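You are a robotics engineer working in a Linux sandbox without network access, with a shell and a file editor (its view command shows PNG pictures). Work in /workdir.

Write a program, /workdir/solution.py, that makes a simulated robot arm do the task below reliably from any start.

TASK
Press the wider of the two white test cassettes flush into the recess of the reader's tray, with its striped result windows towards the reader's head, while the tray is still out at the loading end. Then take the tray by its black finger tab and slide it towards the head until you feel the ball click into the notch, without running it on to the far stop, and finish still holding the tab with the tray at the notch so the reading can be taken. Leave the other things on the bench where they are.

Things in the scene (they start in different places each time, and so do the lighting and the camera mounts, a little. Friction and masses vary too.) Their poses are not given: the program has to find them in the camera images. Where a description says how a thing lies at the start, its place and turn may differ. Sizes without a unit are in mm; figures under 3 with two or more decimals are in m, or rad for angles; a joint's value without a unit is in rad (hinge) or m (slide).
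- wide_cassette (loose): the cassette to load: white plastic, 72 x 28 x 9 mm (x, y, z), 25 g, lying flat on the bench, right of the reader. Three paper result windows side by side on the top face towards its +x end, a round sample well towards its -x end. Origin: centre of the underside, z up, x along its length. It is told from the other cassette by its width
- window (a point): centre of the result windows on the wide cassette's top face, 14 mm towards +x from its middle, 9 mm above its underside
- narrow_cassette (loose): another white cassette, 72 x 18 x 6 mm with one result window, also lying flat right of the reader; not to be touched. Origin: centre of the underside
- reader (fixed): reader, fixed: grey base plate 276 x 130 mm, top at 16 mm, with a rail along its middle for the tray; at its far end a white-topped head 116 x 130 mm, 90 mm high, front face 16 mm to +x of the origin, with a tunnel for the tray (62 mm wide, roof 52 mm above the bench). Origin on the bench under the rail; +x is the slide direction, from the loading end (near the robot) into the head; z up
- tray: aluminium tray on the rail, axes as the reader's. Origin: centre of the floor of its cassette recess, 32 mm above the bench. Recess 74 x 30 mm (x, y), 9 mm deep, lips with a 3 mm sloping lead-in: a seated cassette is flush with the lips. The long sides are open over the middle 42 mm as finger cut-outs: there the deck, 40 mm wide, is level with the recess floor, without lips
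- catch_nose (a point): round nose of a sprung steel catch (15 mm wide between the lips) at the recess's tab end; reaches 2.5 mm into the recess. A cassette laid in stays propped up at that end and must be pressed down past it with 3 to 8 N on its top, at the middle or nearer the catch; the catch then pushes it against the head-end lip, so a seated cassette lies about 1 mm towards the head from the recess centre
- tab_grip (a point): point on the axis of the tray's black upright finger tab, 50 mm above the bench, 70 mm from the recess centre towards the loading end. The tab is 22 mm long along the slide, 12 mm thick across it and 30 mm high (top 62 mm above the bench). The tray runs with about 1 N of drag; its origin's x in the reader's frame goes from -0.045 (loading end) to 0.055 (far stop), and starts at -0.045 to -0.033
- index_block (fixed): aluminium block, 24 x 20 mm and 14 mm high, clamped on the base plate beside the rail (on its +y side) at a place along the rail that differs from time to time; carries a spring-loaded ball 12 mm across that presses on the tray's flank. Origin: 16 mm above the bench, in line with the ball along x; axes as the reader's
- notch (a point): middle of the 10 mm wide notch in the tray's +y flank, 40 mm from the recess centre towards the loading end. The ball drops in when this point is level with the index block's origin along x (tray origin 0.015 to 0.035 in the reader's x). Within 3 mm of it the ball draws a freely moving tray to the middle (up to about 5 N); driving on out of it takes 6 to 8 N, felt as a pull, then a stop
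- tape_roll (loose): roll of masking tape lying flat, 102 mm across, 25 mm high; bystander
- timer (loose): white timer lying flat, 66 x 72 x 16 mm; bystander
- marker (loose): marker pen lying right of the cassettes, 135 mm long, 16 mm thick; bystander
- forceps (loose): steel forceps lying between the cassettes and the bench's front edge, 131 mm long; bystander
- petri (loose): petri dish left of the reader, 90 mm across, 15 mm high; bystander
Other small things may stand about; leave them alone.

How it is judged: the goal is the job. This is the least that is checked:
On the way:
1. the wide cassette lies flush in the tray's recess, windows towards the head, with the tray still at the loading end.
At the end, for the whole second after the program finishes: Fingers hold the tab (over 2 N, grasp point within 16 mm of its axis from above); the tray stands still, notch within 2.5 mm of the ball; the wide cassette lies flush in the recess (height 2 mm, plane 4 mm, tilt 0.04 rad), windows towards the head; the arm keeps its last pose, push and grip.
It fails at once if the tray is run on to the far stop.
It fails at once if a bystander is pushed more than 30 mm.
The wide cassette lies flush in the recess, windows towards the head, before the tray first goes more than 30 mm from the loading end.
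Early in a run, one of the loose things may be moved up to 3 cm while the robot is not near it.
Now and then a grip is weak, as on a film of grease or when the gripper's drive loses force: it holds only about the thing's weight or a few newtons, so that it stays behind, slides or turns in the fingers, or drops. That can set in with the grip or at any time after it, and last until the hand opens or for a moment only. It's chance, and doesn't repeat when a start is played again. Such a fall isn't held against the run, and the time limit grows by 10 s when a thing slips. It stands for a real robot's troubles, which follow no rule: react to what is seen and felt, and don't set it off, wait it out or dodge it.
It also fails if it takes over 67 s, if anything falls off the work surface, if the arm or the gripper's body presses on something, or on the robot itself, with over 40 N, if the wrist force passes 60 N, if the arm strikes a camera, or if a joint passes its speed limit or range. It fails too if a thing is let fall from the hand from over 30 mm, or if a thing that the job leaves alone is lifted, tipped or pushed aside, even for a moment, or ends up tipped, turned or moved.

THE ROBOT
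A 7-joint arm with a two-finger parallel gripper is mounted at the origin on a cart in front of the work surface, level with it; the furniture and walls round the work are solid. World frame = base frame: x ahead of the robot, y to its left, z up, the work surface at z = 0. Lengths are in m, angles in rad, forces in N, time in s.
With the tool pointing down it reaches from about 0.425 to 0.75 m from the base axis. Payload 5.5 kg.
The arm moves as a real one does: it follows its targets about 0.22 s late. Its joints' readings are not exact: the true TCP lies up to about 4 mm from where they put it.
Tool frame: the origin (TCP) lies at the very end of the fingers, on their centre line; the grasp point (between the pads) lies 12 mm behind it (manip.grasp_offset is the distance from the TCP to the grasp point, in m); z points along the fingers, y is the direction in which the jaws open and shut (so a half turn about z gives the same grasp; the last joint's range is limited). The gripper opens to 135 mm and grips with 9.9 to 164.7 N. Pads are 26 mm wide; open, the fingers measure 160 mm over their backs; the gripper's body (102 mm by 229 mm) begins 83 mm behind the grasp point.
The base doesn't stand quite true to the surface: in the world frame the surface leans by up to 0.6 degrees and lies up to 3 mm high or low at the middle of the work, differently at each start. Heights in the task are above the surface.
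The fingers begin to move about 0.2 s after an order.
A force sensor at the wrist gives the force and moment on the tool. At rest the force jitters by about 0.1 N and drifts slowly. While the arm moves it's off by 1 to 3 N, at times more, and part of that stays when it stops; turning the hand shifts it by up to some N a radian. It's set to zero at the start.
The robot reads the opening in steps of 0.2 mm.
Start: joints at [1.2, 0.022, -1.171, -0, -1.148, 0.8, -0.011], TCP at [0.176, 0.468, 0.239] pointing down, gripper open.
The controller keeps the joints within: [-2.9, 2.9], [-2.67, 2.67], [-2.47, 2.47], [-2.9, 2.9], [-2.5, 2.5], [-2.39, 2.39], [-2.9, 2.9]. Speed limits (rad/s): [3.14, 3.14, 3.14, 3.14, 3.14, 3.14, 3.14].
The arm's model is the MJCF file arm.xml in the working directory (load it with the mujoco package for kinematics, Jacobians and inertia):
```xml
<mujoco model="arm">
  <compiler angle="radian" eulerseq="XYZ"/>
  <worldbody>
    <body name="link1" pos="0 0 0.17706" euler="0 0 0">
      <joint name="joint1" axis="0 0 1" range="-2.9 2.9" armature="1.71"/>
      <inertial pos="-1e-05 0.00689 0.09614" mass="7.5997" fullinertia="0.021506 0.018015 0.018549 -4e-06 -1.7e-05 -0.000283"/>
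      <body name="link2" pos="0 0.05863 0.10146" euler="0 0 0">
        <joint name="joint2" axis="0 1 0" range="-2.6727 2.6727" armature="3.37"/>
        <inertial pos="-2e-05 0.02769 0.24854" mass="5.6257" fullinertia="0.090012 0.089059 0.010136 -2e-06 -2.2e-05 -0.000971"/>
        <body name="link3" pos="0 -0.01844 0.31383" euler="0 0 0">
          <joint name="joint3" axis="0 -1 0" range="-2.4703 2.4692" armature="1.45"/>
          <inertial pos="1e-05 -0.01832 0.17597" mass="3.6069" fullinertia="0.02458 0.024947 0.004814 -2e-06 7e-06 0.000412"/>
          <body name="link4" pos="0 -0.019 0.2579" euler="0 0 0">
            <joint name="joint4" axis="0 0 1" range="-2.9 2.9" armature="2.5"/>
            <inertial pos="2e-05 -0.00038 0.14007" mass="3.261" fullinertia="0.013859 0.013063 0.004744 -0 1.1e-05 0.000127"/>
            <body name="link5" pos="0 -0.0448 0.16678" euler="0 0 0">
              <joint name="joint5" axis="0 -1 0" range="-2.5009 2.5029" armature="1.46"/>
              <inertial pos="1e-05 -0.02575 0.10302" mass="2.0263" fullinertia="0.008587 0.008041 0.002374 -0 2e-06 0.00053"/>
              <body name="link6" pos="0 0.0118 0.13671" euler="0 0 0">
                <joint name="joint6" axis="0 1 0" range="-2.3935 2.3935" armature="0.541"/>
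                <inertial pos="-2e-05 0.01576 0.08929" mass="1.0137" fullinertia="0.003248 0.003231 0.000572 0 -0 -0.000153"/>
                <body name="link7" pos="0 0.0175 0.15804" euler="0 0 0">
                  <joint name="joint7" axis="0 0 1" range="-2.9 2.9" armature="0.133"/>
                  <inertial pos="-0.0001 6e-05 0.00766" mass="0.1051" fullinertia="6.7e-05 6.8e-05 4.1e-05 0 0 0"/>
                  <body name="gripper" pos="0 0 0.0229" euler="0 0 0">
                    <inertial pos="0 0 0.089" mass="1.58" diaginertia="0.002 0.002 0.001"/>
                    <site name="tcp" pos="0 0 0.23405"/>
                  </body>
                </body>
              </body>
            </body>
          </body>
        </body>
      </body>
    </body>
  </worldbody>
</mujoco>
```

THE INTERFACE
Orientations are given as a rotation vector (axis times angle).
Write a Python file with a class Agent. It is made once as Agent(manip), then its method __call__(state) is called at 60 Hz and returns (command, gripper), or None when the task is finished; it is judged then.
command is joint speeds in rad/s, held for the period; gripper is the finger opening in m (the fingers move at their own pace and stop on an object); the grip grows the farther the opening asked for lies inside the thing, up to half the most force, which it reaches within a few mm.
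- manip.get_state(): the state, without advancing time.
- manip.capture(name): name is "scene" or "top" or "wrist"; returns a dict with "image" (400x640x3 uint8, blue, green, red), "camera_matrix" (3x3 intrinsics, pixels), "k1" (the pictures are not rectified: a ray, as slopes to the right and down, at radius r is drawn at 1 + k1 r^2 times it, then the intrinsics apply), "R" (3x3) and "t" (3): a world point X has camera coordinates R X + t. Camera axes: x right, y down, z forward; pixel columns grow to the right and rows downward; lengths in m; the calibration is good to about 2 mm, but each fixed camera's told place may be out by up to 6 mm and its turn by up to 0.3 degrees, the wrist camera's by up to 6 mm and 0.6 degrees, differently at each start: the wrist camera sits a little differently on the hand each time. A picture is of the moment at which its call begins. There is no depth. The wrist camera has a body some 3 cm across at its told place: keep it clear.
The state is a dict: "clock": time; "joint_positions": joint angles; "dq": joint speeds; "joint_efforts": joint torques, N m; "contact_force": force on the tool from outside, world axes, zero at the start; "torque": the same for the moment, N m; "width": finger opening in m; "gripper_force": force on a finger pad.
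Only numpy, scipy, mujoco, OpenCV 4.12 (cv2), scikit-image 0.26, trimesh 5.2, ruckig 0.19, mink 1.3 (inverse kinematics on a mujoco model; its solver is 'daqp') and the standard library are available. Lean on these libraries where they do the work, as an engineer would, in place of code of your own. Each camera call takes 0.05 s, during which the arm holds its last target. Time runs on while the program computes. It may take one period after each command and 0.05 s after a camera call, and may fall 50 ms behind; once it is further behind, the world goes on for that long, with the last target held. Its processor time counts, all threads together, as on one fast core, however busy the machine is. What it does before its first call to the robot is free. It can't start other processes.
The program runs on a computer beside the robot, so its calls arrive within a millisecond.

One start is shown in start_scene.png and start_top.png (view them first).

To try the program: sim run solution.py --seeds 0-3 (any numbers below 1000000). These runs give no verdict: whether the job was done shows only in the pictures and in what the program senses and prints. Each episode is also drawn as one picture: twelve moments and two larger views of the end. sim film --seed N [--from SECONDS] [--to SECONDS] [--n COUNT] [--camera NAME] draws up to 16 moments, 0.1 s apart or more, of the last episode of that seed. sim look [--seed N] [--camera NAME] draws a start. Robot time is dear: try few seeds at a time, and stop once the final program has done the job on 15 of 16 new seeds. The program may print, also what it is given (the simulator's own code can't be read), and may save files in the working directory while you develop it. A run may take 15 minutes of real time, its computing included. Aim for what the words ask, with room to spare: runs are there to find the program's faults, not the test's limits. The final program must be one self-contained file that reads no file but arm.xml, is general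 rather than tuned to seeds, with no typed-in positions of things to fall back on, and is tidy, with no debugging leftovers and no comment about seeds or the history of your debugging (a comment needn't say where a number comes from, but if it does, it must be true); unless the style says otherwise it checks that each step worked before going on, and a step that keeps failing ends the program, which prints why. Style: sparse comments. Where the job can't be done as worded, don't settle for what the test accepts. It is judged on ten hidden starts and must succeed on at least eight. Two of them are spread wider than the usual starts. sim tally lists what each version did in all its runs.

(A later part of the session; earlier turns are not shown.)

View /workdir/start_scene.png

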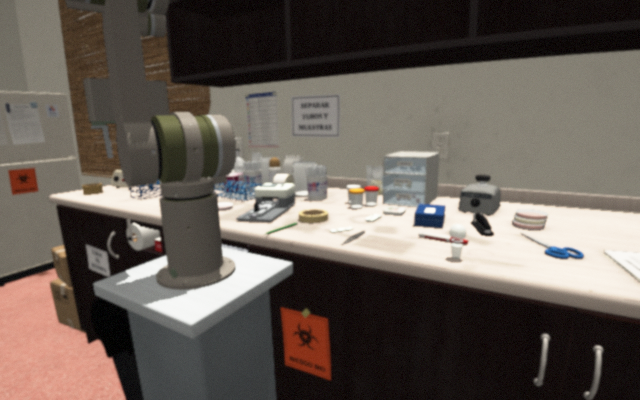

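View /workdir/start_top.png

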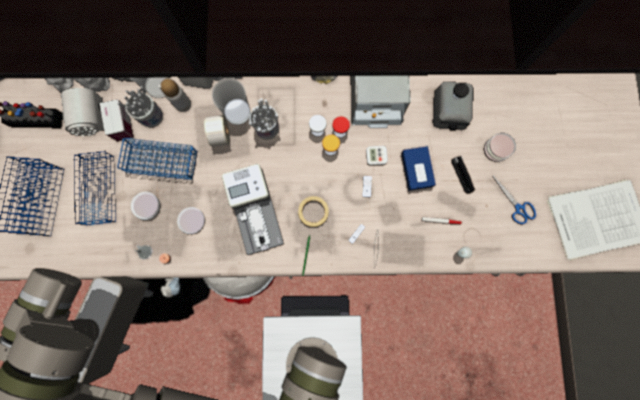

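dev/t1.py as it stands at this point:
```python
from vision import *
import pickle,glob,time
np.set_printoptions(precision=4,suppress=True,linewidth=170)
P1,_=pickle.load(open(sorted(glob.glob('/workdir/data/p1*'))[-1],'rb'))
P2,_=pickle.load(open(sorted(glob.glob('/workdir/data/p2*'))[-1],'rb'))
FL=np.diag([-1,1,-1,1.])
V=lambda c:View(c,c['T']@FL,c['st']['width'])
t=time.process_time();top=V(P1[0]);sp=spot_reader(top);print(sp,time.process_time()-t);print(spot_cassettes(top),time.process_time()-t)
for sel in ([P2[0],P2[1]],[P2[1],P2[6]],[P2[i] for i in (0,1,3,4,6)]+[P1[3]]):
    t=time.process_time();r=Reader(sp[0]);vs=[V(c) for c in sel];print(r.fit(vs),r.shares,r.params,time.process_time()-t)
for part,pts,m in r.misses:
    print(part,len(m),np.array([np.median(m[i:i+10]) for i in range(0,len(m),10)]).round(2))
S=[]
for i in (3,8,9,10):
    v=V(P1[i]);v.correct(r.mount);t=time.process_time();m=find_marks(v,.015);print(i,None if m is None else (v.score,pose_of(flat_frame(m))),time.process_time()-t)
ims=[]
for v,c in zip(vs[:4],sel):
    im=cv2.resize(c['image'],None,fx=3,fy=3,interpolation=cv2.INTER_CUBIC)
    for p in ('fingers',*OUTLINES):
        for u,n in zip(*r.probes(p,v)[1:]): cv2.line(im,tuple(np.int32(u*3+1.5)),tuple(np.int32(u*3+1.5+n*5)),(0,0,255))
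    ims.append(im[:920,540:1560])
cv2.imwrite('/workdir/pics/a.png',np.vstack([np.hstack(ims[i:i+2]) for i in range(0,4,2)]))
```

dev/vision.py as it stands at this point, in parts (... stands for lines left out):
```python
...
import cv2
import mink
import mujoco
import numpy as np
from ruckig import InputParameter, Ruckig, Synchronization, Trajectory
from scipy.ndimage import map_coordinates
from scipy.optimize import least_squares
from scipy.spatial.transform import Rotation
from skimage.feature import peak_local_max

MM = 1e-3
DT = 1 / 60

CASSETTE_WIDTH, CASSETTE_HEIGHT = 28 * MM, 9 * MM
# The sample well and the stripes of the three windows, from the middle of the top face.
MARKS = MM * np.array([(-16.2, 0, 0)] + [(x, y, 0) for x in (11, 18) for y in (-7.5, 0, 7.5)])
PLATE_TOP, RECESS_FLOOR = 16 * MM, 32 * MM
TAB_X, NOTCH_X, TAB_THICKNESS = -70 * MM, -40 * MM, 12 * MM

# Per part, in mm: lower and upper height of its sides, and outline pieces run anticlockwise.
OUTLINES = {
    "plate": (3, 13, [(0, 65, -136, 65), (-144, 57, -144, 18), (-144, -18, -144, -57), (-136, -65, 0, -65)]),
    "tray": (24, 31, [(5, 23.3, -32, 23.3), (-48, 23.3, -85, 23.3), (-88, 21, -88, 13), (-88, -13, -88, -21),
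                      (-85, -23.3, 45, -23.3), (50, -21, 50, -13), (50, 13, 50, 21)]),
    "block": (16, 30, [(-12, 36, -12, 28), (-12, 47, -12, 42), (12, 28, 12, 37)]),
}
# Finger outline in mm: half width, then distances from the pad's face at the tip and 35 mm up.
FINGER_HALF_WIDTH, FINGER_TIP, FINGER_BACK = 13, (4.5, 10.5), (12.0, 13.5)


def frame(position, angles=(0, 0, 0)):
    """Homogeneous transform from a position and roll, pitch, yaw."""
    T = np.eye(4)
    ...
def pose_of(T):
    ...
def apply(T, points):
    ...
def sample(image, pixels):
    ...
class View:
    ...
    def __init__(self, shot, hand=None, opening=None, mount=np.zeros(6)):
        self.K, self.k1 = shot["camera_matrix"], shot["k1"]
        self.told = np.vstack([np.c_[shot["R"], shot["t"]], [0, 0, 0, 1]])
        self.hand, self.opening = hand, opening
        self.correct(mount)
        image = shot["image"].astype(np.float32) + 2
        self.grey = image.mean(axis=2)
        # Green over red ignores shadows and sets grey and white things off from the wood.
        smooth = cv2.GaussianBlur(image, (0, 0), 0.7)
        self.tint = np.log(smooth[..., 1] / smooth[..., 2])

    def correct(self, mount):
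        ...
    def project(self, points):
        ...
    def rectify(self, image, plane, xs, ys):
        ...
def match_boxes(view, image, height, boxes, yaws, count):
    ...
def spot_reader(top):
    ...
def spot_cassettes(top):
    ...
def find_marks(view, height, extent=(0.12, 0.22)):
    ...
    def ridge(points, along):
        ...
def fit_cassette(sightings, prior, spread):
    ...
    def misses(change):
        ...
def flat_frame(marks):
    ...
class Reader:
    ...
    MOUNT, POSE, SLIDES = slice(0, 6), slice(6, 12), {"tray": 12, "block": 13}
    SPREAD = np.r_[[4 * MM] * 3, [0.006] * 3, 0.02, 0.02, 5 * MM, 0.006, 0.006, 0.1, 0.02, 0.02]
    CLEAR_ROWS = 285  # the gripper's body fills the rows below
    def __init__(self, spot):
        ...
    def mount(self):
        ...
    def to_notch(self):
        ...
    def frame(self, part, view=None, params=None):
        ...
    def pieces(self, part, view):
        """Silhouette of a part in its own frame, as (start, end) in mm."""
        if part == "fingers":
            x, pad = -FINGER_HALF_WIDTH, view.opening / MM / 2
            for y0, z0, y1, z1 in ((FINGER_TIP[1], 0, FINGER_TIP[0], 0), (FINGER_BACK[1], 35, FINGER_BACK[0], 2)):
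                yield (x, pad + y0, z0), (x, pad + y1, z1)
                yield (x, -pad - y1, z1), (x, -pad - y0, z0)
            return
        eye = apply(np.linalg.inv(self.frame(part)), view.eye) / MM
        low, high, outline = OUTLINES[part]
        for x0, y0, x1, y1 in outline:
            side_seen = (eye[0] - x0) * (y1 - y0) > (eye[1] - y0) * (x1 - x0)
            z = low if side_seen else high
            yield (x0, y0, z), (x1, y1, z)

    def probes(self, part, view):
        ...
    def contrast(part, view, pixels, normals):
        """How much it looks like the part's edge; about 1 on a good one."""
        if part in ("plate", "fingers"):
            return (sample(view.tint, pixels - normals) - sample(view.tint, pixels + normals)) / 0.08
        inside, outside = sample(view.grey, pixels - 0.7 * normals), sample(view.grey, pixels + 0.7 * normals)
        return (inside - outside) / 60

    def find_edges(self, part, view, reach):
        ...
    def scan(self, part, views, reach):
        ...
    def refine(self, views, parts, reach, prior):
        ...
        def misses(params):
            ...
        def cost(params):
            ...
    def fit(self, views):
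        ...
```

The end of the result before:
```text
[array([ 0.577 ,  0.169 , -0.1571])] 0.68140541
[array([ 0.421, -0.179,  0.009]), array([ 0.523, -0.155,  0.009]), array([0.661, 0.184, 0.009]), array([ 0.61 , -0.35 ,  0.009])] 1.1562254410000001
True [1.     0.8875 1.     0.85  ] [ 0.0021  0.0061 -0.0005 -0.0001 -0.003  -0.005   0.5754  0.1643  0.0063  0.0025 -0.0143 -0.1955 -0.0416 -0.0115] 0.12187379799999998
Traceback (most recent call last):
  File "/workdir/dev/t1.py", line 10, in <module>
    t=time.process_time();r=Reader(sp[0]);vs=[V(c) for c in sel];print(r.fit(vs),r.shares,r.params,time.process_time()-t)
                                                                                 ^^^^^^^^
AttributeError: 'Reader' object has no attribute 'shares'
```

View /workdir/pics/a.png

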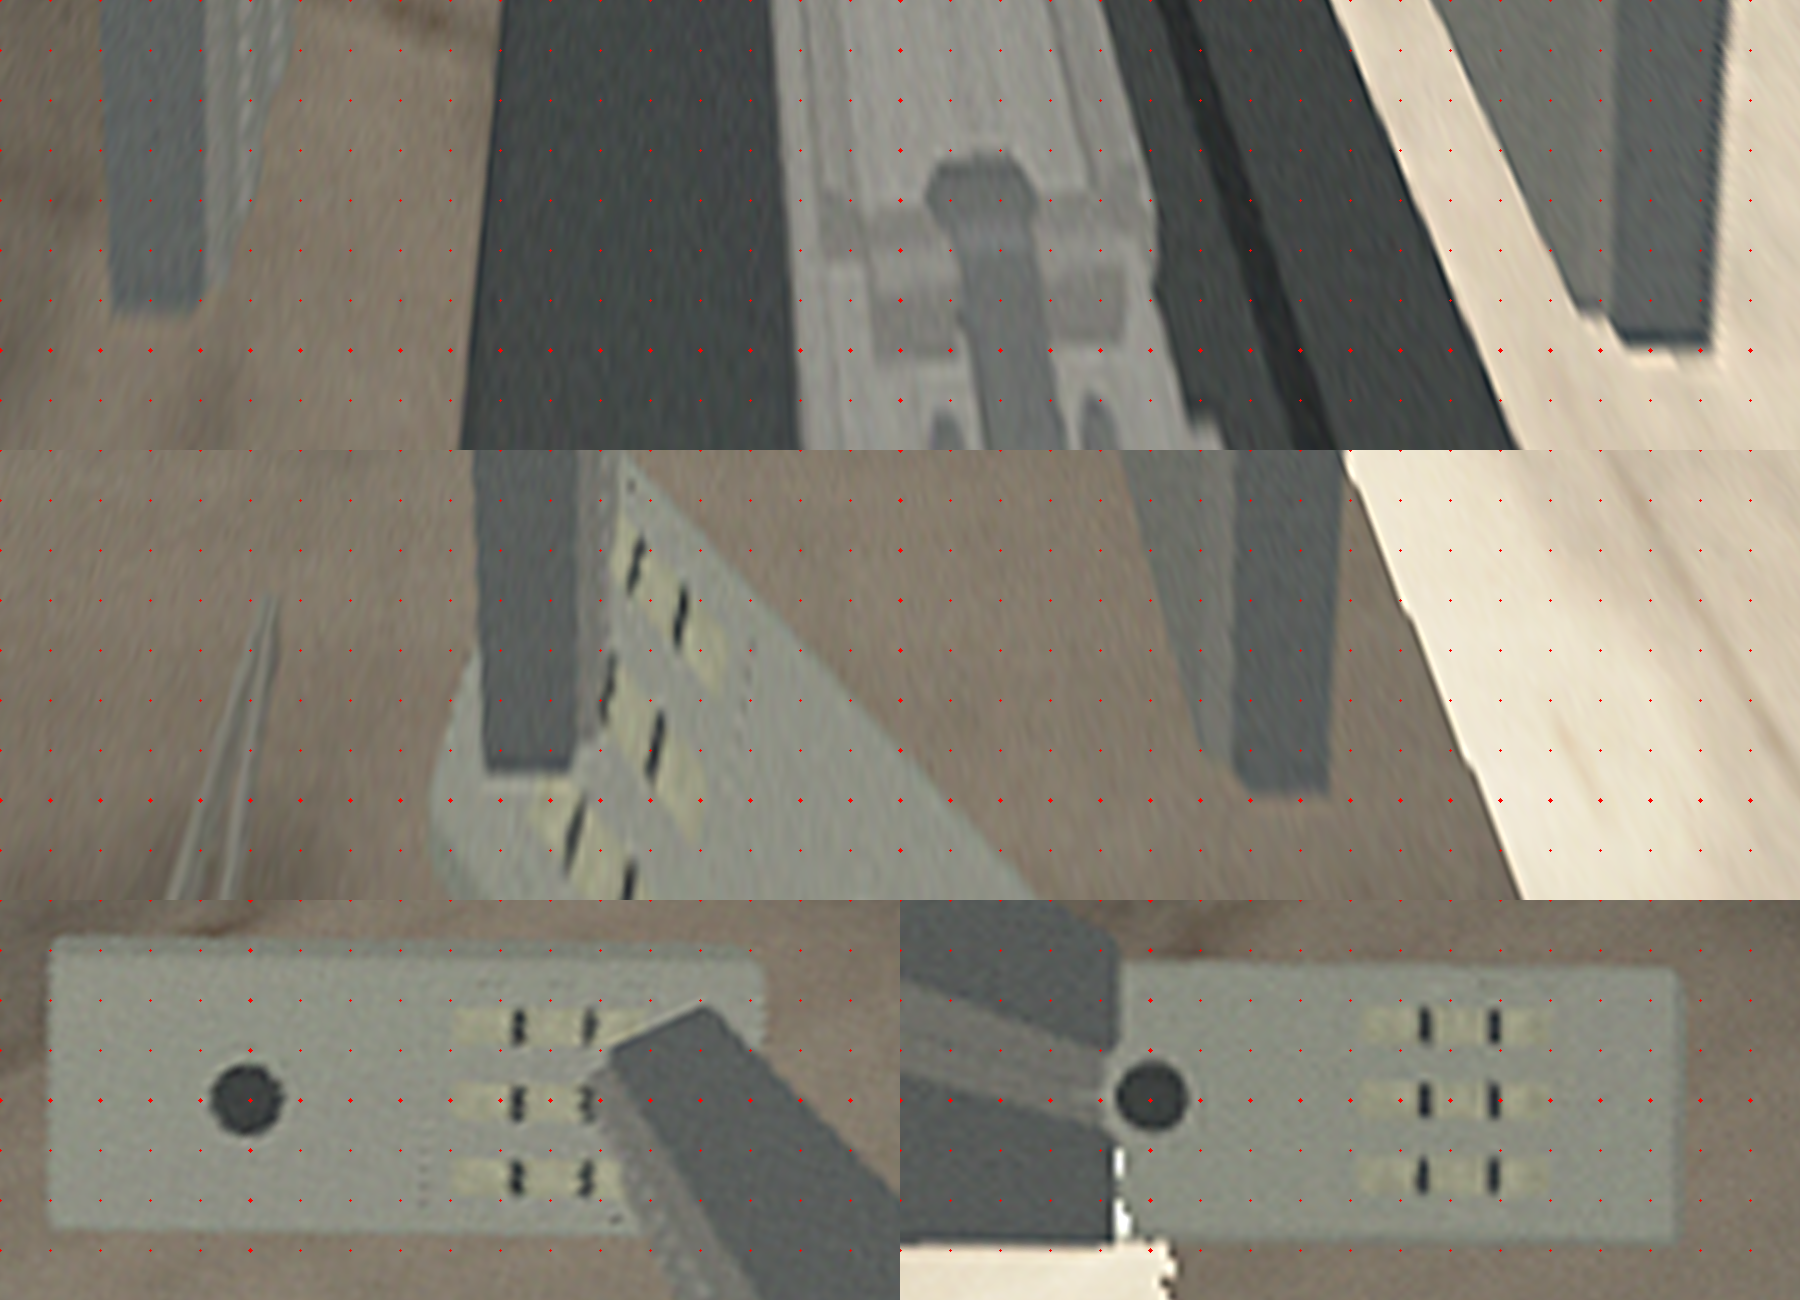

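```bash
cd /workdir/dev; sed -i 's/print(r.fit(vs),r.shares,/print(r.fit(vs),r.score,getattr(r,"shares",0),/' t1.py; OMP_NUM_THREADS=1 python t1.py
```

View /workdir/pics/a.png

```text
[array([ 0.577 ,  0.169 , -0.1571])] 0.6834043410000001
[array([ 0.421, -0.179,  0.009]), array([ 0.523, -0.155,  0.009]), array([0.661, 0.184, 0.009]), array([ 0.61 , -0.35 ,  0.009])] 1.140287085
True 0.42883322 [1.     0.8875 1.     0.85  ] [ 0.0021  0.0061 -0.0005 -0.0001 -0.003  -0.005   0.5754  0.1643  0.0063  0.0025 -0.0143 -0.1955 -0.0416 -0.0115] 0.11766921099999994
False 0.2089385 0 [ 0.0017  0.0059 -0.0002 -0.0011 -0.0012 -0.0061  0.5752  0.1644  0.0034  0.0005 -0.0008 -0.1962 -0.0411 -0.015 ] 0.049864896999999964
False 0.23552477 0 [ 0.0032  0.0058 -0.0008 -0.0014 -0.0076 -0.0044  0.5753  0.1649  0.0029  0.0006  0.0022 -0.1924 -0.0411 -0.015 ] 0.15142924299999994
fingers 40 [ 0.02 -0.16  0.14 -0.27]
fingers 40 [-0.07  0.21  0.16  0.19]
fingers 40 [-0.23  0.3  -0.43 -0.03]
fingers 40 [-0.05 -0.01  0.2   0.1 ]
fingers 40 [-1.41 -0.11  0.04 -0.31]
fingers 40 [0.02 0.38 0.13 0.03]
plate 40 [ 0.07 -0.24 -0.24 -0.21]
plate 40 [ 0.19 -0.34 -0.36 -0.15]
plate 40 [-0.23 -0.18  0.11  0.31]
plate 30 [0.39 0.51 0.09]
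plate 40 [-0.08  0.04 -0.01  0.03]
plate 40 [0.26 0.32 0.4  0.08]
3 None 0.06156259400000019
8 (np.float32(0.35625824), array([ 0.4222, -0.1958,  0.015 ,  0.    ,  0.    , -1.138 ])) 0.06855656499999996
9 (np.float32(0.41108784), array([ 0.4212, -0.1959,  0.015 ,  0.    ,  0.    , -1.143 ])) 0.042754246999999745
10 (np.float32(0.74012405), array([ 0.4227, -0.1964,  0.015 ,  0.    ,  0.    , -1.137 ])) 0.04229937400000017
```

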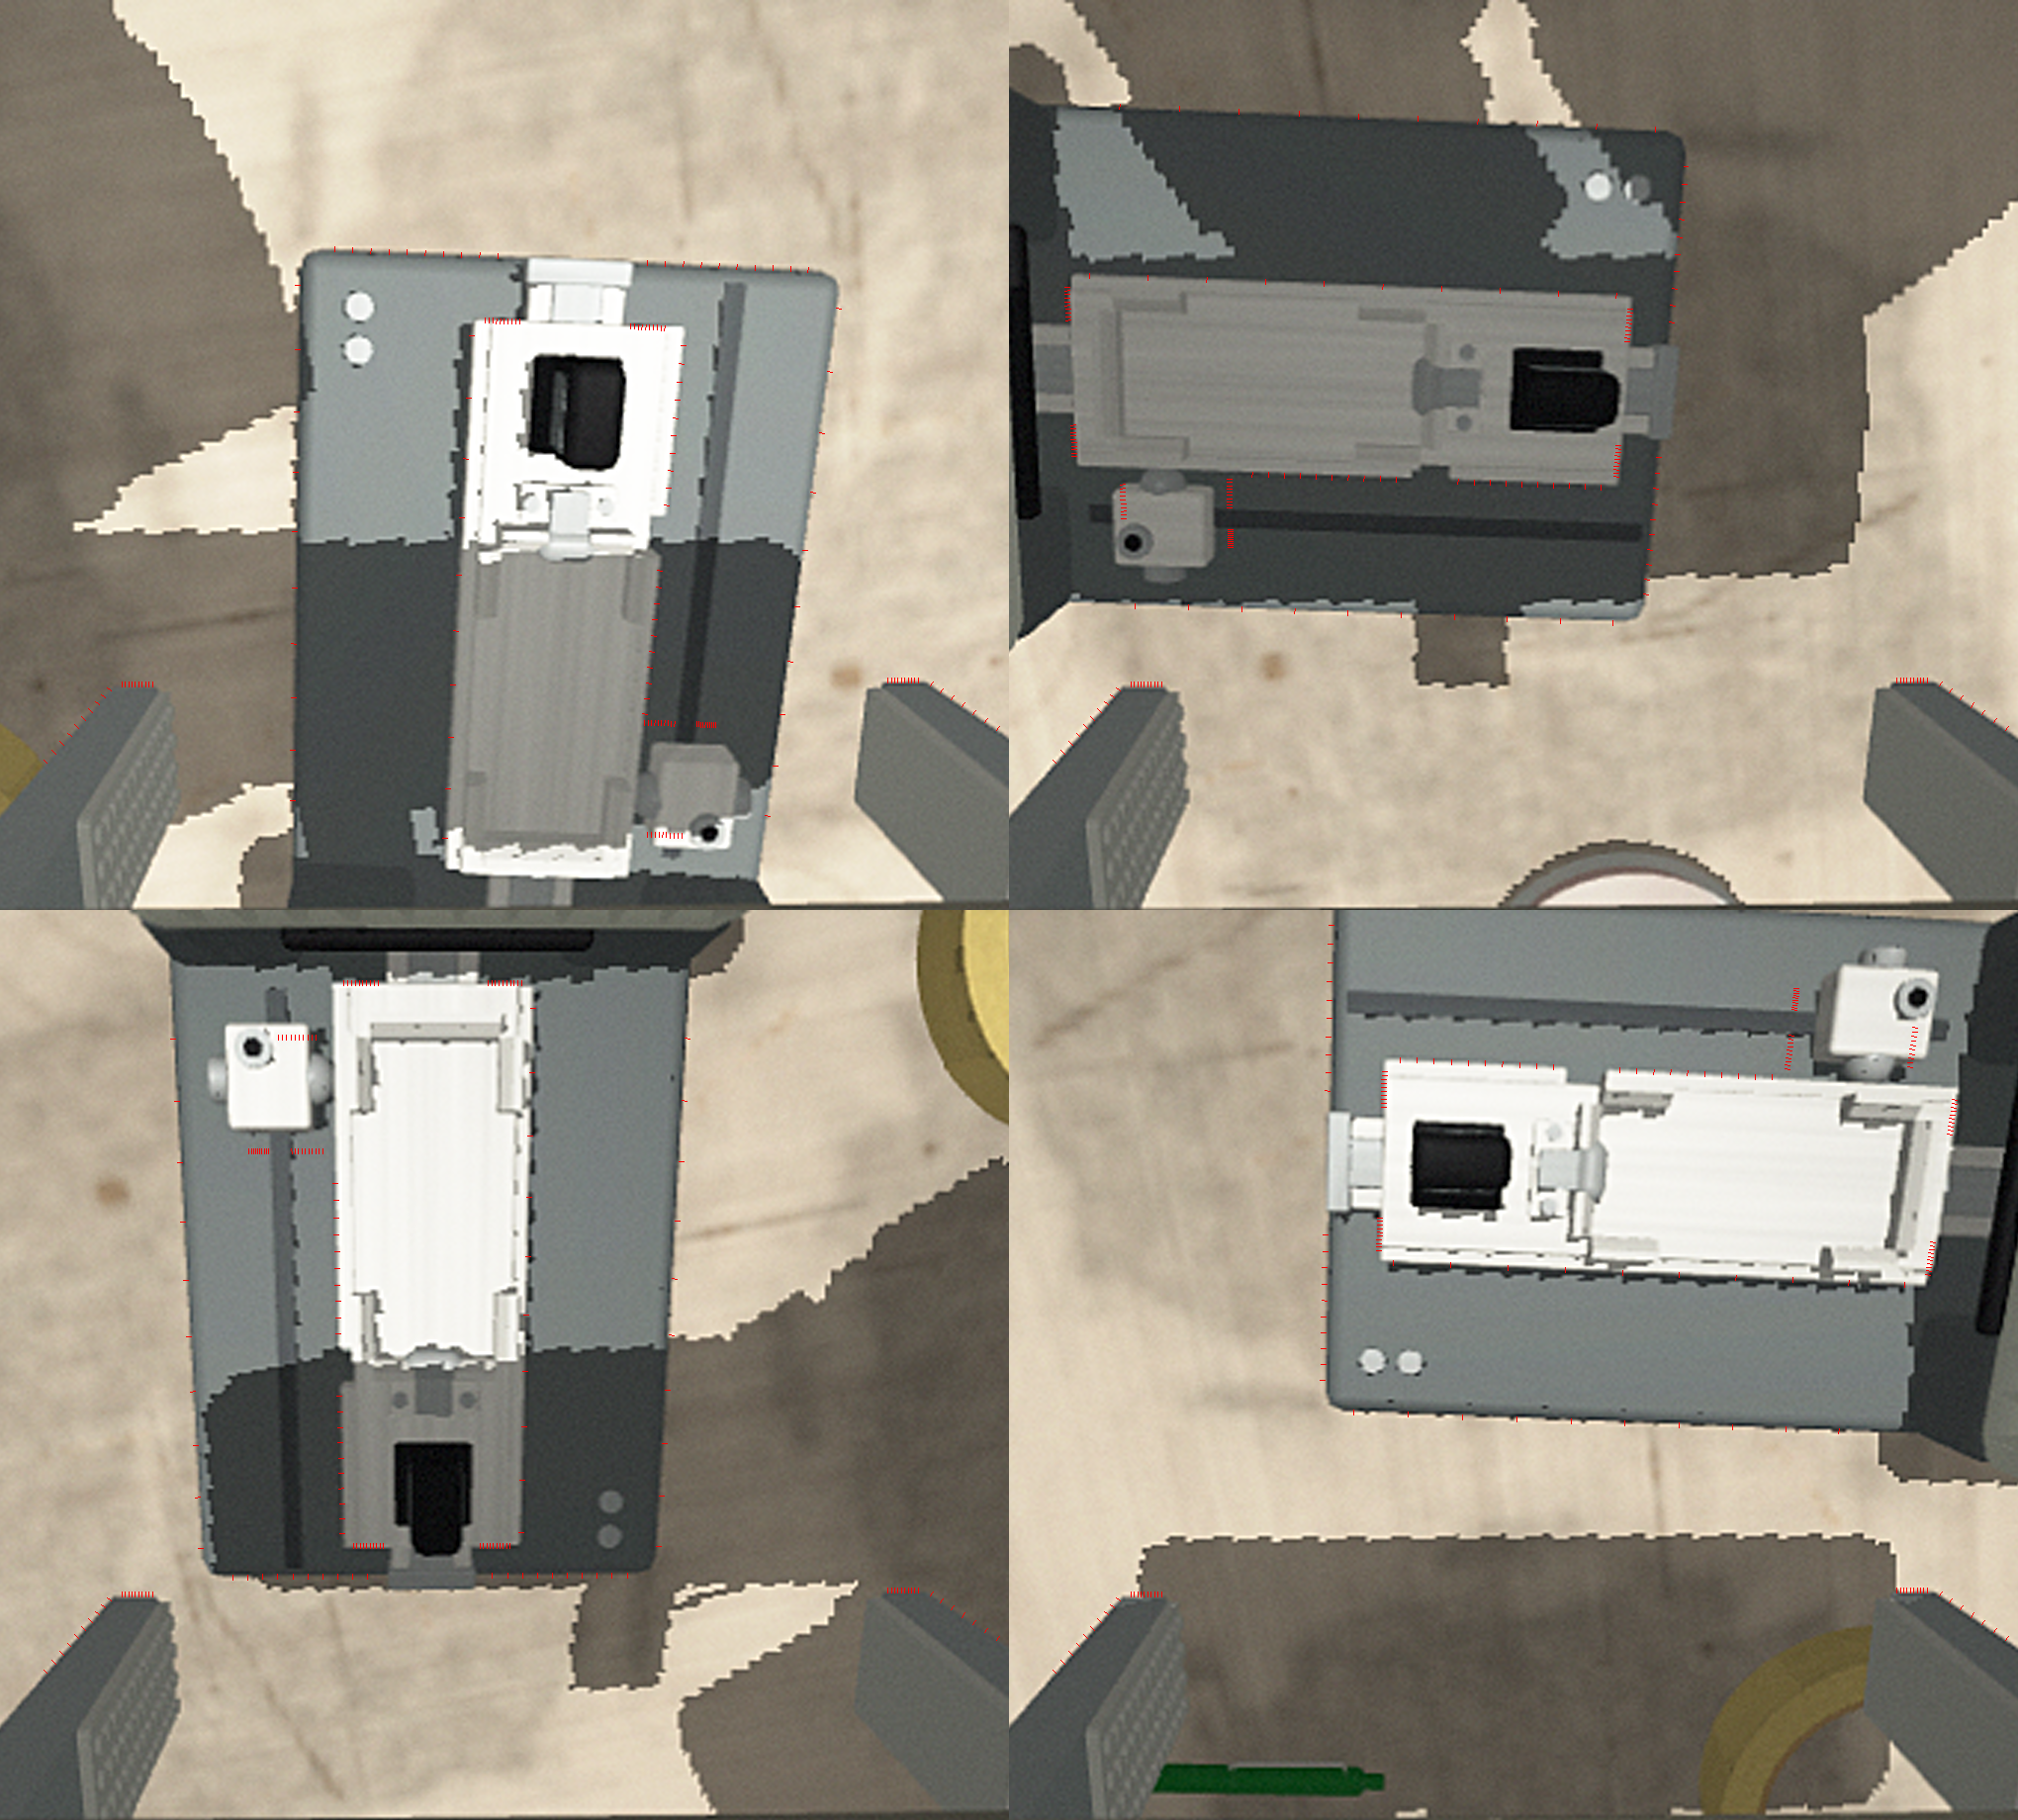

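```bash
cd /workdir/dev; python - <<'E'
s=open('vision.py').read()
s=s.replace('''        smooth = cv2.GaussianBlur(image, (0, 0), 0.7)
        self.tint = np.log(smooth[..., 1] / smooth[..., 2])''','''        self.tint = cv2.GaussianBlur(np.log(image[..., 1] / image[..., 2]), (0, 0), 0.8)''')
s=s.replace('"block": (16, 30, [(-12, 36, -12, 28), (-12, 47, -12, 42), (12, 28, 12, 37)])','"block": (19, 31, [(-12, 45, -12, 31), (12, 31, 12, 39)])')
s=s.replace('''        inside, outside = sample(view.grey, pixels - 0.7 * normals), sample(view.grey, pixels + 0.7 * normals)
        return (inside - outside) / 60''','''XX''').replace('''        if part in ("plate", "fingers"):
            return (sample(view.tint, pixels - normals) - sample(view.tint, pixels + normals)) / 0.08
XX''','''        image, step = (view.tint, 0.08) if part in ("plate", "fingers") else (view.grey, 60)
        return (sample(image, pixels - normals) - sample(image, pixels + normals)) / step''')
open('vision.py','w').write(s)
E
cat > dims.py <<'E'
import numpy as np
from scipy.optimize import least_squares
def fitdims(S,sets):
    names=['pw','plo','phi','tw','tlo','thi','telo','tehi','tend','blo','bhi','bw','fx','fb']
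    E=[[(p,v,*r.find_edges(p,v,2.5)) for p in ('fingers',*S.OUTLINES) for v in vs] for r,vs in sets]
    def mod(p,X,d):
        X=X.copy()
        if p=='fingers':
            X[:,0]+=d['fx'];X[:,1]+=np.sign(X[:,1])*d['fb'];return X
        lo=abs(X[:,2]*1e3-S.OUTLINES[p][0])<.01
        if p=='plate': X[:,1]+=np.sign(X[:,1])*d['pw'];X[:,2]+=np.where(lo,d['plo'],d['phi'])
        if p=='block': X[:,0]+=np.sign(X[:,0])*d['bw'];X[:,2]+=np.where(lo,d['blo'],d['bhi'])
        if p=='tray':
            end=abs(X[:,1])<.022
            X[:,1]+=np.sign(X[:,1])*d['tw'];X[:,0]+=(X[:,0]>0)*d['tend'];X[:,2]+=np.where(end,np.where(lo,d['telo'],d['tehi']),np.where(lo,d['tlo'],d['thi']))
        return X
    n=len(names);sp=np.array([{'tehi':1e-5,'fb':1e-5}.get(k,3e-3) for k in names])
    mu=np.array([{'tehi':(32-S.OUTLINES['tray'][1])*1e-3}.get(k,0) for k in names])
    def res(x):
        d=dict(zip(names,x));o=[(x[:n]-mu)/sp]
        for k,((r,vs),e) in enumerate(zip(sets,E)):
            P=x[n+14*k:n+14+14*k];pr=P.copy();pr[:6]=0;pr[8:11]=0
            for v in vs:v.correct(P[:6])
            m=np.concatenate([((v.project(S.apply(r.frame(p,v,P),mod(p,X,d)))-u)*nn).sum(1) for p,v,X,u,nn in e])/.4
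            o+=[np.sign(m)*np.sqrt(np.log1p(m*m)),(P-pr)/r.SPREAD]
        return np.concatenate(o)
    f=least_squares(res,np.concatenate([mu]+[r.params for r,_ in sets]),x_scale=1e-3,max_nfev=25)
    sd=np.sqrt(np.diag(np.linalg.inv(f.jac.T@f.jac)))
    print({k:'%.2f±%.2f'%(a*1e3,b*1e3) for k,a,b in zip(names,f.x,sd)});print((f.x[n:].reshape(-1,14)*1e3).round(1))
E
cat >> t1.py <<'E'
import vision,dims
dims.fitdims(vision,[(r,vs)])
E
OMP_NUM_THREADS=1 python t1.py | grep -v '^fingers\|^plate'
```

```text
[array([ 0.577 ,  0.169 , -0.1571])] 0.68113664
[array([ 0.421, -0.179,  0.009]), array([ 0.523, -0.155,  0.009]), array([0.661, 0.184, 0.009]), array([ 0.61 , -0.35 ,  0.009])] 1.139750063
True 0.8282862 [1.     0.9875 1.     1.    ] [ 0.0029  0.0057 -0.0006 -0.0013 -0.0063 -0.005   0.5753  0.1645  0.0055  0.0013 -0.0035 -0.194  -0.0417 -0.0122] 0.10592361299999986
True 0.64643323 [0.9125 1.     1.     0.95  ] [ 0.0022  0.0057 -0.0006 -0.0012 -0.0033 -0.0056  0.5754  0.1644  0.0058  0.0013 -0.0078 -0.1958 -0.0415 -0.0123] 0.1059599040000001
True 0.5946163 [0.9583 0.9542 0.9881 0.7667] [ 0.0031  0.0057 -0.001  -0.0012 -0.0073 -0.0043  0.5755  0.1647  0.0055  0.0003 -0.0037 -0.1926 -0.0415 -0.0124] 0.29291918100000003
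tray 50 [ 0.23 -0.04 -0.28 -0.1  -0.49]
tray 70 [ 0.03  0.02 -0.68 -0.56 -0.36  0.57  0.37]
tray 70 [-0.62 -0.39 -0.48 -0.37  0.1  -0.05 -0.13]
tray 70 [-0.1  -0.15  0.13  0.36 -0.25 -0.58 -0.61]
tray 70 [-0.04 -0.21 -0.05  0.06 -0.5  -0.13 -0.24]
tray 69 [-0.03 -0.02  0.57  0.61 -0.26 -0.13 -0.14]
block 10 [0.03]
block 20 [0.08 0.4 ]
block 20 [ 2.23 -0.1 ]
block 20 [1.28 0.08]
block 18 [0.63 0.36]
block 19 [0.91 0.16]
3 None 0.04840976500000016
8 (np.float32(0.36297417), array([ 0.4224, -0.1959,  0.015 ,  0.    ,  0.    , -1.138 ])) 0.04087362199999989
9 (np.float32(0.44386864), array([ 0.4213, -0.1959,  0.015 ,  0.    ,  0.    , -1.1425])) 0.03775729799999983
10 (np.float32(0.70943326), array([ 0.4227, -0.1962,  0.015 ,  0.    ,  0.    , -1.1373])) 0.041813404
{'pw': '0.04±0.10', 'plo': '2.97±2.33', 'phi': '-1.70±0.38', 'tw': '0.42±0.06', 'tlo': '-1.12±1.55', 'thi': '-2.74±0.53', 'telo': '4.96±1.50', 'tehi': '1.00±0.01', 'tend': '-0.04±0.16', 'blo': '-3.08±0.47', 'bhi': '-0.19±0.44', 'bw': '-0.89±0.09', 'fx': '0.19±0.08', 'fb': '0.00±0.01'}
[[   3.2    5.3   -0.8   -2.5   -7.5   -4.   575.3  164.9    5.     0.5    4.5 -191.7  -41.5  -11.3]]
```

```bash
cd /workdir/dev; python - <<'E'
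s=open('vision.py').read()
a=s.index('# Per part, in mm');b=s.index('# Finger outline')
s=s[:a]+'''# Sides of each part in mm, run anticlockwise: x0, y0, x1, y1, lower and upper height.
OUTLINES = {
    "plate": [(0, 65, -136, 65, 5, 11.5), (-144, 57, -144, 18, 5, 11.5),
              (-144, -18, -144, -57, 5, 11.5), (-136, -65, 0, -65, 5, 11.5)],
    "tray": [(0, 23.7, -32, 23.7, 23, 28.5), (-48, 23.7, -85, 23.7, 23, 28.5), (-85, -23.7, 45, -23.7, 23, 28.5),
             (-88, 19, -88, 13, 28, 32), (-88, -13, -88, -19, 28, 32),
             (50, -19, 50, -13, 28, 32), (50, 13, 50, 19, 28, 32)],
    "block": [(-11.1, 45, -11.1, 31, 16, 30.5), (11.1, 31, 11.1, 39, 16, 30.5)],
}
'''+s[b:]
s=s.replace('''        low, high, outline = OUTLINES[part]
        for x0, y0, x1, y1 in outline:''','''        for x0, y0, x1, y1, low, high in OUTLINES[part]:''')
open('vision.py','w').write(s)
E
cat > control.py <<'E'


class Setback(Exception):
    """A step didn't work."""


class Arm:
    """Motions as generators of joint speeds.

    A pose is (x, y, z, roll, pitch, yaw) of the hand frame: at the TCP, z up, x away from the camera.
    """

    HAND_TO_TOOL = np.diag([-1.0, 1, -1, 1])
    WRIST_RANGE = 2.8
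    LAG = 0.22

    def __init__(self, manip):
        self.manip = manip
        model = mujoco.MjModel.from_xml_path("arm.xml")
        self.config = mink.Configuration(model)
        self.task = mink.FrameTask("tcp", "site", position_cost=1.0, orientation_cost=1.0)
        self.posture = mink.PostureTask(model, cost=np.array([0, 0, 0, 1e-3, 0, 1e-2, 0]))
        self.state = manip.get_state()
        self.joints = self.state["joint_positions"].copy()
        self.posture.set_target(self.joints)
        self.target = pose_of(self.hand)
        self.opening = self.state["width"]

    @property
    def hand(self):
        self.config.update(self.state["joint_positions"])
        return self.config.get_transform_frame_to_world("tcp", "site").as_matrix() @ self.HAND_TO_TOOL

    def picture(self, mount=np.zeros(6)):
        self.state = self.manip.get_state()
        return View(self.manip.capture("wrist"), self.hand, self.state["width"], mount)

    @staticmethod
    def twist(pose):
        """Turn of the hand from the radial direction, which the last joint has to provide."""
        return (pose[5] - np.arctan2(pose[1], pose[0]) + np.pi) % (2 * np.pi) - np.pi

    def step(self, pose):
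        self.target = np.array(pose)
        self.config.update(self.joints)
        self.task.set_target(mink.SE3.from_matrix(frame(pose[:3], pose[3:]) @ self.HAND_TO_TOOL))
        for _ in range(2):
            self.config.integrate_inplace(mink.solve_ik(self.config, [self.task, self.posture], 1, "daqp", 1e-6), 1)
        speeds = (self.config.q - self.joints) / DT
        speeds /= max(1, abs(speeds).max() / 2.8)
        self.joints += speeds * DT
        return speeds

    def nudge(self, velocity):
        return self.step(self.target + np.r_[velocity, 0, 0, 0] * DT)

    def move(self, T, speed=0.4, check=None):
        goal = pose_of(T)
        goal[5] = np.arctan2(goal[1], goal[0]) + np.clip(self.twist(goal), -self.WRIST_RANGE, self.WRIST_RANGE)
        request = InputParameter(6)
        request.current_position, request.target_position = self.target, goal
        request.max_velocity = [speed] * 3 + [0.6, 0.6, 2.0]
        request.max_acceleration = [1.2] * 3 + [3, 3, 8]
        request.max_jerk = [12] * 3 + [30, 30, 80]
        request.synchronization = Synchronization.Phase
        path = Trajectory(6)
        Ruckig(6).calculate(request, path)
        for t in np.arange(DT, path.duration + DT, DT):
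            yield self.step(path.at_time(min(t, path.duration))[0])
            if check:
                check()

    def wait(self, seconds):
        """Hold still; gives the mean wrist force of the last moments."""
        forces = []
        for _ in range(round(seconds / DT)):
            yield np.zeros(7)
            forces.append(self.state["contact_force"])
        return np.mean(forces[-6:], axis=0)

    def settle(self):
        return (yield from self.wait(2.5 * self.LAG))

    def fingers(self, opening):
        """Order an opening and wait until the fingers stand."""
        self.opening = opening
        yield from self.wait(0.3)
        for _ in range(15):
            before = self.state["width"]
            yield from self.wait(0.1)
            if abs(self.state["width"] - before) < 0.3 * MM:
                return

    def press(self, force, lowest, speed=0.006):
        """Go down until the hand presses steadily with `force`; False if it gets to `lowest` first."""
        rest = yield from self.settle()
        steady = 0
        for _ in range(round(5 / DT)):
            excess = (self.state["contact_force"] - rest)[2] - force
            steady = steady + DT if excess > -0.2 * force else 0
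            if steady > 0.2:
                return True
            if self.target[2] < lowest:
                break
            yield self.nudge((0, 0, speed * np.clip(excess / force, -1, 1)))
        return False


class Agent:
    VIEW_HEIGHT = 0.115
    CAMERA_OFFSET = 0.08
    GRIP_DEPTH = 7 * MM  # fingertips below the cassette's top
    SQUEEZE = 3 * MM
    TRIES = 4

    def __init__(self, manip):
        cv2.setNumThreads(1)
        self.manip = manip
        self.arm = Arm(manip)
        self.reader = None
        self.spots = []
        self.script = self.job()

    def __call__(self, state):
        self.arm.state = state
        try:
            return next(self.script), self.arm.opening
        except StopIteration:
            print("Done: the cassette is seated and the tray is held at the notch.")
        except Setback as setback:
            print(f"Giving up: {setback}.")
        return None

    def job(self):
        top = View(self.manip.capture("top"))
        self.spots = spot_cassettes(top)
        yield from self.insist(lambda attempt: self.survey(top, attempt))
        yield from self.insist(self.load)
        yield from self.insist(self.index)

    def insist(self, step):
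        for attempt in range(self.TRIES - 1):
            try:
                return (yield from step(attempt))
            except Setback as setback:
                print(f"At {self.arm.state['clock']:.1f} s {setback}; trying again.")
        yield from step(self.TRIES - 1)

    def rise(self, height, **options):
        pose = self.arm.target
        yield from self.arm.move(frame((*pose[:2], max(height, pose[2])), pose[3:]), **options)

    def look_down(self, point, yaw):
        """Take a picture from straight above a point."""
        yield from self.rise(self.VIEW_HEIGHT)
        yield from self.arm.move(frame((*point[:2], self.VIEW_HEIGHT), (0, 0, yaw)) @ frame((self.CAMERA_OFFSET, 0, 0)))
        yield from self.arm.settle()
        return self.arm.picture(self.reader.mount)

    def check_grip(self, name, width):
        state = self.arm.state
        if abs(state["width"] - width) > 2 * MM or state["gripper_force"] < 5:
            raise Setback(f"the {name} is not held firmly")

    def survey(self, top, attempt):
        spots = spot_reader(top)
        if not spots:
            raise Setback("the reader is not to be seen")
        self.reader = Reader(spots[0])
        middle = apply(self.reader.frame("tray"), (-10 * MM * (1 + attempt), 0, 0))
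        views = []
        for turn in (1.5, 0):
            views.append((yield from self.look_down(middle, spots[0][2] + turn - 0.15 * attempt)))
        yield from self.arm.move(self.reader.frame("tray") @ frame((0, 0, self.VIEW_HEIGHT)))
        yield from self.arm.settle()
        views.append(self.arm.picture())
        if not self.reader.fit(views):
            raise Setback("the reader's outline doesn't fit the pictures")
        note('reader', (self.reader.params * 1e3).round(1), self.reader.shares.round(2)) #DEV

    def seat(self):
        """Frame of the top face of a seated cassette."""
        return self.reader.frame("tray") @ frame((0.6 * MM, 0, RECESS_FLOOR + CASSETTE_HEIGHT))

    def in_recess(self, cassette, tolerance):
        error = pose_of(np.linalg.inv(self.seat()) @ cassette)
        note('vs seat', (error * 1e3).round(1)) #DEV
        return np.hypot(*error[:2]) < tolerance and abs(error[5]) < 0.08

    def load(self, attempt):
        if attempt:
            yield from self.let_go()
        cassette = yield from self.locate()
        if not self.in_recess(cassette, 4 * MM):
            if abs(Arm.twist(pose_of(cassette))) > Arm.WRIST_RANGE:
                cassette = yield from self.swivel(cassette)
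            yield from self.pick(cassette)
            yield from self.insert()
        yield from self.press_home()

    def let_go(self):
        """Set down what may still be in the fingers, and search from here."""
        arm = self.arm
        yield from arm.settle()
        self.spots.insert(0, arm.hand[:3, 3])
        yield from arm.fingers(CASSETTE_WIDTH + 12 * MM)

    def locate(self):
        level = self.reader.frame("plate")[2, 3] + CASSETTE_HEIGHT
        for spot in self.spots:
            for turn in (0, 0.8):
                view = yield from self.look_down(spot, np.arctan2(spot[1], spot[0]) + turn)
                marks = find_marks(view, level)
                if marks is not None:
                    sighting = view.eye, marks
                    cassette, _ = fit_cassette([sighting], flat_frame(marks), LYING)
                    note('seen', view.score, pose_of(cassette), _) #DEV
                    return (yield from self.hover(cassette, sighting))
        raise Setback("the wide cassette is not to be seen")

    @staticmethod
    def facing(cassette):
        """The cassette's frame, turned end for end if the wrist can't line up with it."""
        if abs(Arm.twist(pose_of(cassette))) > Arm.WRIST_RANGE:
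            return cassette @ frame((0, 0, 0), (0, 0, np.pi))
        return cassette

    def hover(self, cassette, sighting=None):
        """Look from close by until two pictures in a row agree on the cassette's pose."""
        self.arm.opening = CASSETTE_WIDTH + 14 * MM
        for ahead in (0, 0.05, 0, 0.04):
            above = self.facing(cassette) @ frame((ahead, 0, 0.05))
            if abs(apply(np.linalg.inv(self.reader.frame("plate")), above[:3, 3])[1]) < 0.11:
                above[2, 3] = self.VIEW_HEIGHT
            yield from self.arm.move(above)
            yield from self.arm.settle()
            view = self.arm.picture(self.reader.mount)
            marks = find_marks(view, cassette[2, 3])
            if marks is None:
                continue
            earlier, sighting = sighting, (view.eye, marks)
            cassette = flat_frame(marks)
            if earlier is not None and np.linalg.norm((earlier[0] - view.eye)[:2]) > 0.03:
                for spread in (LYING, LEANING):
                    fitted, misfit = fit_cassette([earlier, sighting], cassette, spread)
                    note('hover', view.score, pose_of(fitted), misfit * 1e3) #DEV
                    if misfit < 0.3 * MM:
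                        return fitted
        raise Setback("the pictures don't agree on the cassette's pose")

    def pick(self, cassette):
        arm = self.arm
        self.spots.insert(0, cassette[:3, 3])
        yield from arm.move(cassette @ frame((0, 0, 10 * MM)))
        yield from arm.move(cassette @ frame((0, 0, -4 * MM)), speed=0.05)
        if not (yield from arm.press(4, cassette[2, 3] - CASSETTE_HEIGHT - 5 * MM)): #DEV
            raise Setback("no bench") #DEV
        note('bench', (arm.hand[2, 3] - cassette[2, 3]) * 1e3) #DEV
        yield from self.rise(arm.hand[2, 3] + CASSETTE_HEIGHT - self.GRIP_DEPTH)
        yield from arm.fingers(CASSETTE_WIDTH - self.SQUEEZE)
        self.check_cassette()

    def check_cassette(self):
        self.check_grip("cassette", CASSETTE_WIDTH)

    def swivel(self, cassette):
        """Turn the cassette on the spot so that the wrist can take it the right way round."""
        arm = self.arm
        turn = frame((0, 0, 0), (0, 0, -0.6 * np.sign(Arm.twist(pose_of(cassette)))))
        yield from self.pick(self.facing(cassette))
        grip, lift = frame(arm.target[:3], arm.target[3:]), frame((0, 0, 4 * MM))
        for waypoint in (grip @ lift, grip @ lift @ turn, grip @ turn):
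            yield from arm.move(waypoint, check=self.check_cassette)
        yield from arm.wait(Arm.LAG)
        yield from arm.fingers(CASSETTE_WIDTH + 14 * MM)
        yield from self.rise(cassette[2, 3] + 0.05)
        return (yield from self.hover(cassette @ turn))

    def insert(self):
        arm = self.arm
        held = frame((0, 0, self.GRIP_DEPTH))
        above = self.seat() @ frame((0, 0, 14 * MM))
        yield from self.rise(above[2, 3], check=self.check_cassette)
        for waypoint in (above @ frame((0, -0.11, 0)), above):
            yield from arm.move(waypoint, speed=0.3, check=self.check_cassette)
        yield from arm.settle()
        self.check_cassette()
        view = arm.picture(self.reader.mount)
        marks = find_marks(view, (view.hand @ held)[2, 3], (0.07, 0.06))
        if marks is None:
            raise Setback("the cassette is not seen in the fingers")
        cassette, _ = fit_cassette([(view.eye, marks)], view.hand @ held, HELD)
        held = np.linalg.inv(view.hand) @ cassette
        note('held', view.score, (pose_of(held) * 1e3).round(1), _ * 1e3) #DEV
        goal = self.seat() @ frame(-held[:3, 3] * [1, 0, 1])
        yield from arm.move(goal @ frame((0, 0, 10 * MM)))
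        yield from arm.press(14, goal[2, 3] - 4 * MM, 0.008)
        note('inserted', (arm.hand[2, 3] - goal[2, 3]) * 1e3) #DEV
        yield from self.rise(arm.hand[2, 3])
        yield from arm.fingers(CASSETTE_WIDTH + 10 * MM)

    def press_home(self):
        """Press on the cassette's top near the catch, then check its height and its place."""
        arm = self.arm
        yield from self.rise(self.seat()[2, 3] + 15 * MM)
        yield from arm.move(self.seat() @ frame((0, 0, 15 * MM)))
        yield from arm.settle()
        self.inspect(4 * MM)
        arm.opening = 0
        spot = self.seat() @ frame((-14 * MM, 0, 0))
        yield from arm.move(spot @ frame((0, 0, 8 * MM)), speed=0.04)
        pressed = yield from arm.press(14, spot[2, 3] - 4 * MM, 0.008)
        proud = arm.hand[2, 3] - spot[2, 3]
        note('proud', pressed, proud * 1e3) #DEV
        yield from self.rise(self.seat()[2, 3] + 32 * MM)
        if not pressed or proud > 2 * MM:
            raise Setback("the cassette doesn't lie flush")
        yield from arm.fingers(CASSETTE_WIDTH + 6 * MM)
        self.inspect(2.5 * MM)

    def inspect(self, tolerance):
        view = self.arm.picture(self.reader.mount)
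        self.reader.scan("tray", [view], 8 * MM)
        note('tray', self.reader.params[12] * 1e3, self.reader.score) #DEV
        marks = find_marks(view, self.seat()[2, 3], (0.08, 0.06))
        if marks is None or not self.in_recess(flat_frame(marks), tolerance):
            raise Setback("the cassette is not in the recess")

    def index(self, attempt):
        arm, reader = self.arm, self.reader
        tab = reader.frame("tray") @ frame((TAB_X, 0, 41 * MM))
        yield from arm.move(tab @ frame((0, 0, 32 * MM)))
        yield from arm.move(tab, speed=0.1)
        rest = yield from arm.settle()
        yield from arm.fingers(TAB_THICKNESS - self.SQUEEZE)
        self.check_grip("tab", TAB_THICKNESS)
        notch = tab @ frame((reader.to_notch, 0, 0))
        yield from arm.move(notch @ frame((-9 * MM, 0, 0)), speed=0.04)
        yield from arm.settle()
        KEEP['notch'] = notch; KEEP['rest'] = rest #DEV
        yield from arm.move(notch @ frame((3 * MM, 0, 0)), speed=0.005)
        yield from arm.move(notch, speed=0.005)
        yield from arm.settle()
        reader.params[12] += reader.to_notch
        reader.scan("tray", [arm.picture(reader.mount)], 8 * MM)
        note('left', reader.to_notch * 1e3, reader.score) #DEV
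E
cat > tail.py <<'E'


import pickle, time, os
np.set_printoptions(precision=4, suppress=True, linewidth=170)
KEEP = {}
def note(*a): print('%.1f' % KEEP.get('t', 0), *[round(float(x), 3) if isinstance(x, (float, np.floating)) else x for x in a])
_Agent = Agent
class _M:
    def __init__(s, m): s.m = m; s.pics = []; s.grasp_offset = m.grasp_offset; s.st = None
    def get_state(s): s.st = s.m.get_state(); return s.st
    def capture(s, n):
        c = s.m.capture(n); c['st'] = s.st; c['name'] = n; c['hand'] = KEEP['arm'].hand; s.pics.append(c); return c
class Agent(_Agent):
    def __init__(s, m):
        super().__init__(_M(m)); s.log = []; KEEP['arm'] = s.arm
    def __call__(s, st):
        KEEP['t'] = st['clock']
        try: r = super().__call__(st)
        except Exception:
            import traceback; print(traceback.format_exc()); r = None
        s.log.append((st, s.arm.target.copy(), s.arm.hand, s.arm.opening))
        if r is None:
            del KEEP['arm']; n = 'data/r_%d.pkl' % (time.time() * 1000); print(n)
            pickle.dump((s.manip.pics, s.log, KEEP, s.reader and s.reader.params), open(n, 'wb'))
        return r
E
python - <<'E'
s=open('vision.py').read()
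s=s.replace('''PLATE_TOP, RECESS''','''# How far a fit may shift and turn the cassette from its first guess.
LYING = np.array([0.02, 0.02, 0.02, 0.005, 0.005, 0.2])
LEANING = np.array([0.02, 0.02, 0.02, 0.3, 0.3, 0.2])
HELD = np.array([0.01, 0.001, 0.0005, 0.005, 0.05, 0.02])
PLATE_TOP, RECESS''',1)
open('vision.py','w').write(s)
E
cat > build.sh <<'E'
cd /workdir; cat dev/vision.py dev/control.py dev/tail.py > dev/trial.py; cat dev/vision.py dev/control.py | grep -v '#DEV' > solution.py
E
sh build.sh; cd ..; sim run dev/trial.py --seeds 0
```

```text
seed 0: stopped at 31.32 s: the force at the wrist passed 60 N (31.32 s, 1.31 s of it while the program computed)
  peaks (forces smoothed over 0.04 s; joint_speed as a share of its limit): {'wrist_N': 60.02, 'joint_speed': 0.56}
  printed:
    6.1 reader [   2.5    5.7   -0.8   -1.7   -4.7   -5.   575.1  164.7    4.8    2.9   -1.5 -193.7  -41.6  -11.2] [1.   1.   0.95 0.82]
    8.2 seen 0.503 [ 0.422  -0.1957  0.0117  0.0001 -0.     -1.1429] 0.0
    9.5 hover 0.929 [ 0.4219 -0.1956  0.0133  0.0002  0.0008 -1.1435] 0.079
    9.5 vs seat [ -39.9 -383.1  -31.3   -2.7   -0.6 -949.9]
    12.4 bench -9.354
    16.2 held 0.688 [  0.3   0.3   7.1   0.2 -12.9  -4.6] 0.039
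    19.0 inserted -0.41
    20.8 tray -40.645 0.958
    20.8 vs seat [ 2.5  1.1 -0.  -2.9  1.5 -5.9]
    23.4 proud True 1.057
    24.6 tray -39.773 0.99
    24.6 vs seat [ 1.1  0.8 -0.  -2.9  1.5 -5.7]
seed 0 drawn, picture: /workdir/pics/film_5_0.png
1 run
```

View /workdir/pics/film_5_0.png

```bash
cd /workdir; sim film --seed 0 --from 16 --to 31.3 --n 12 --camera wrist
```

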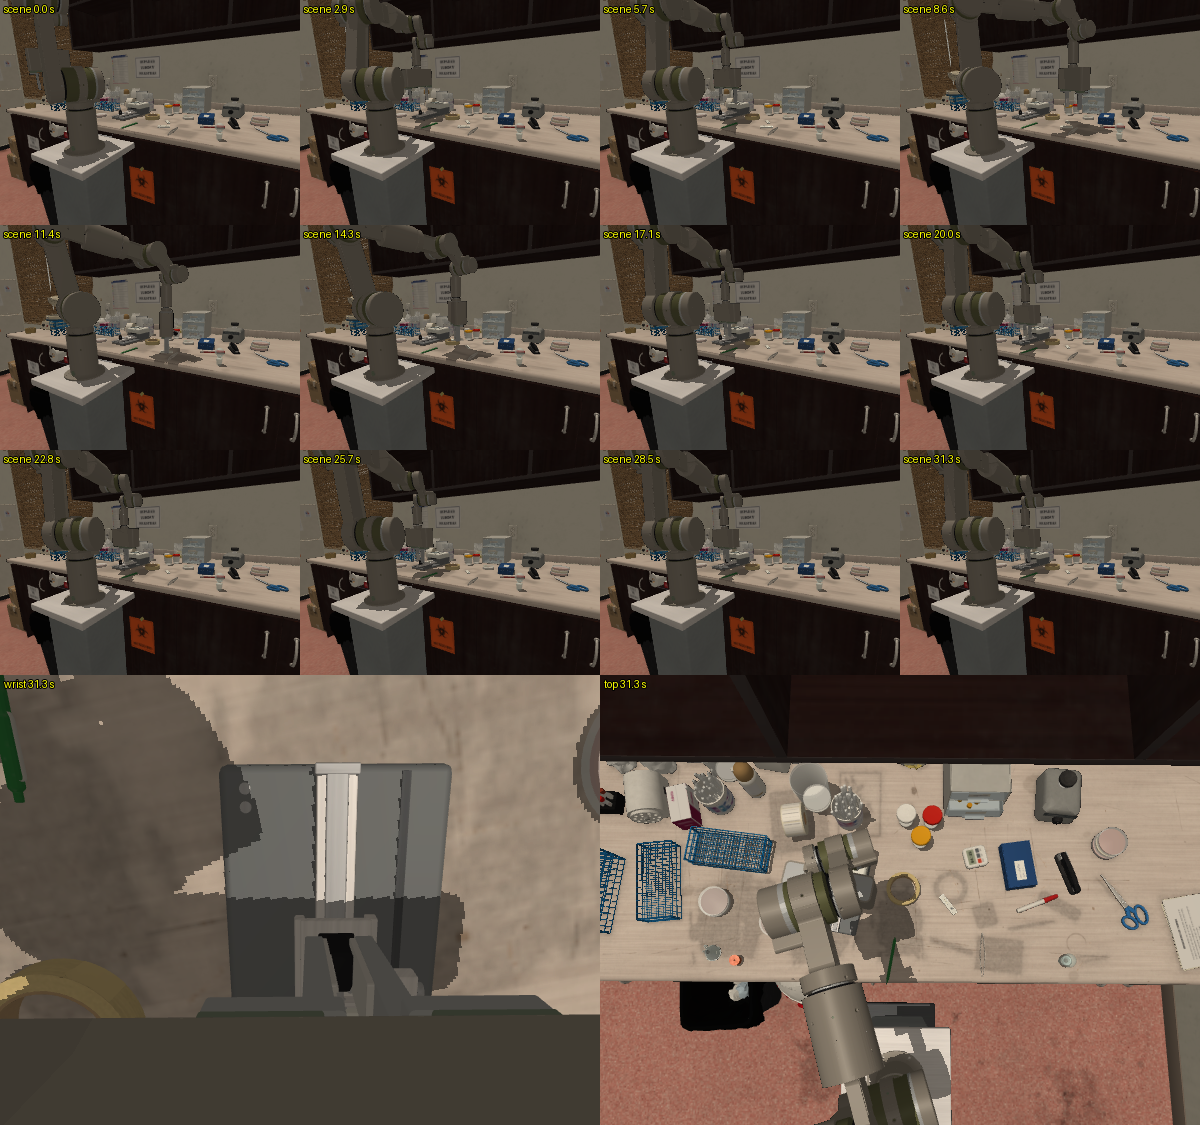

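```text
picture: /workdir/pics/part_0_0.png
```

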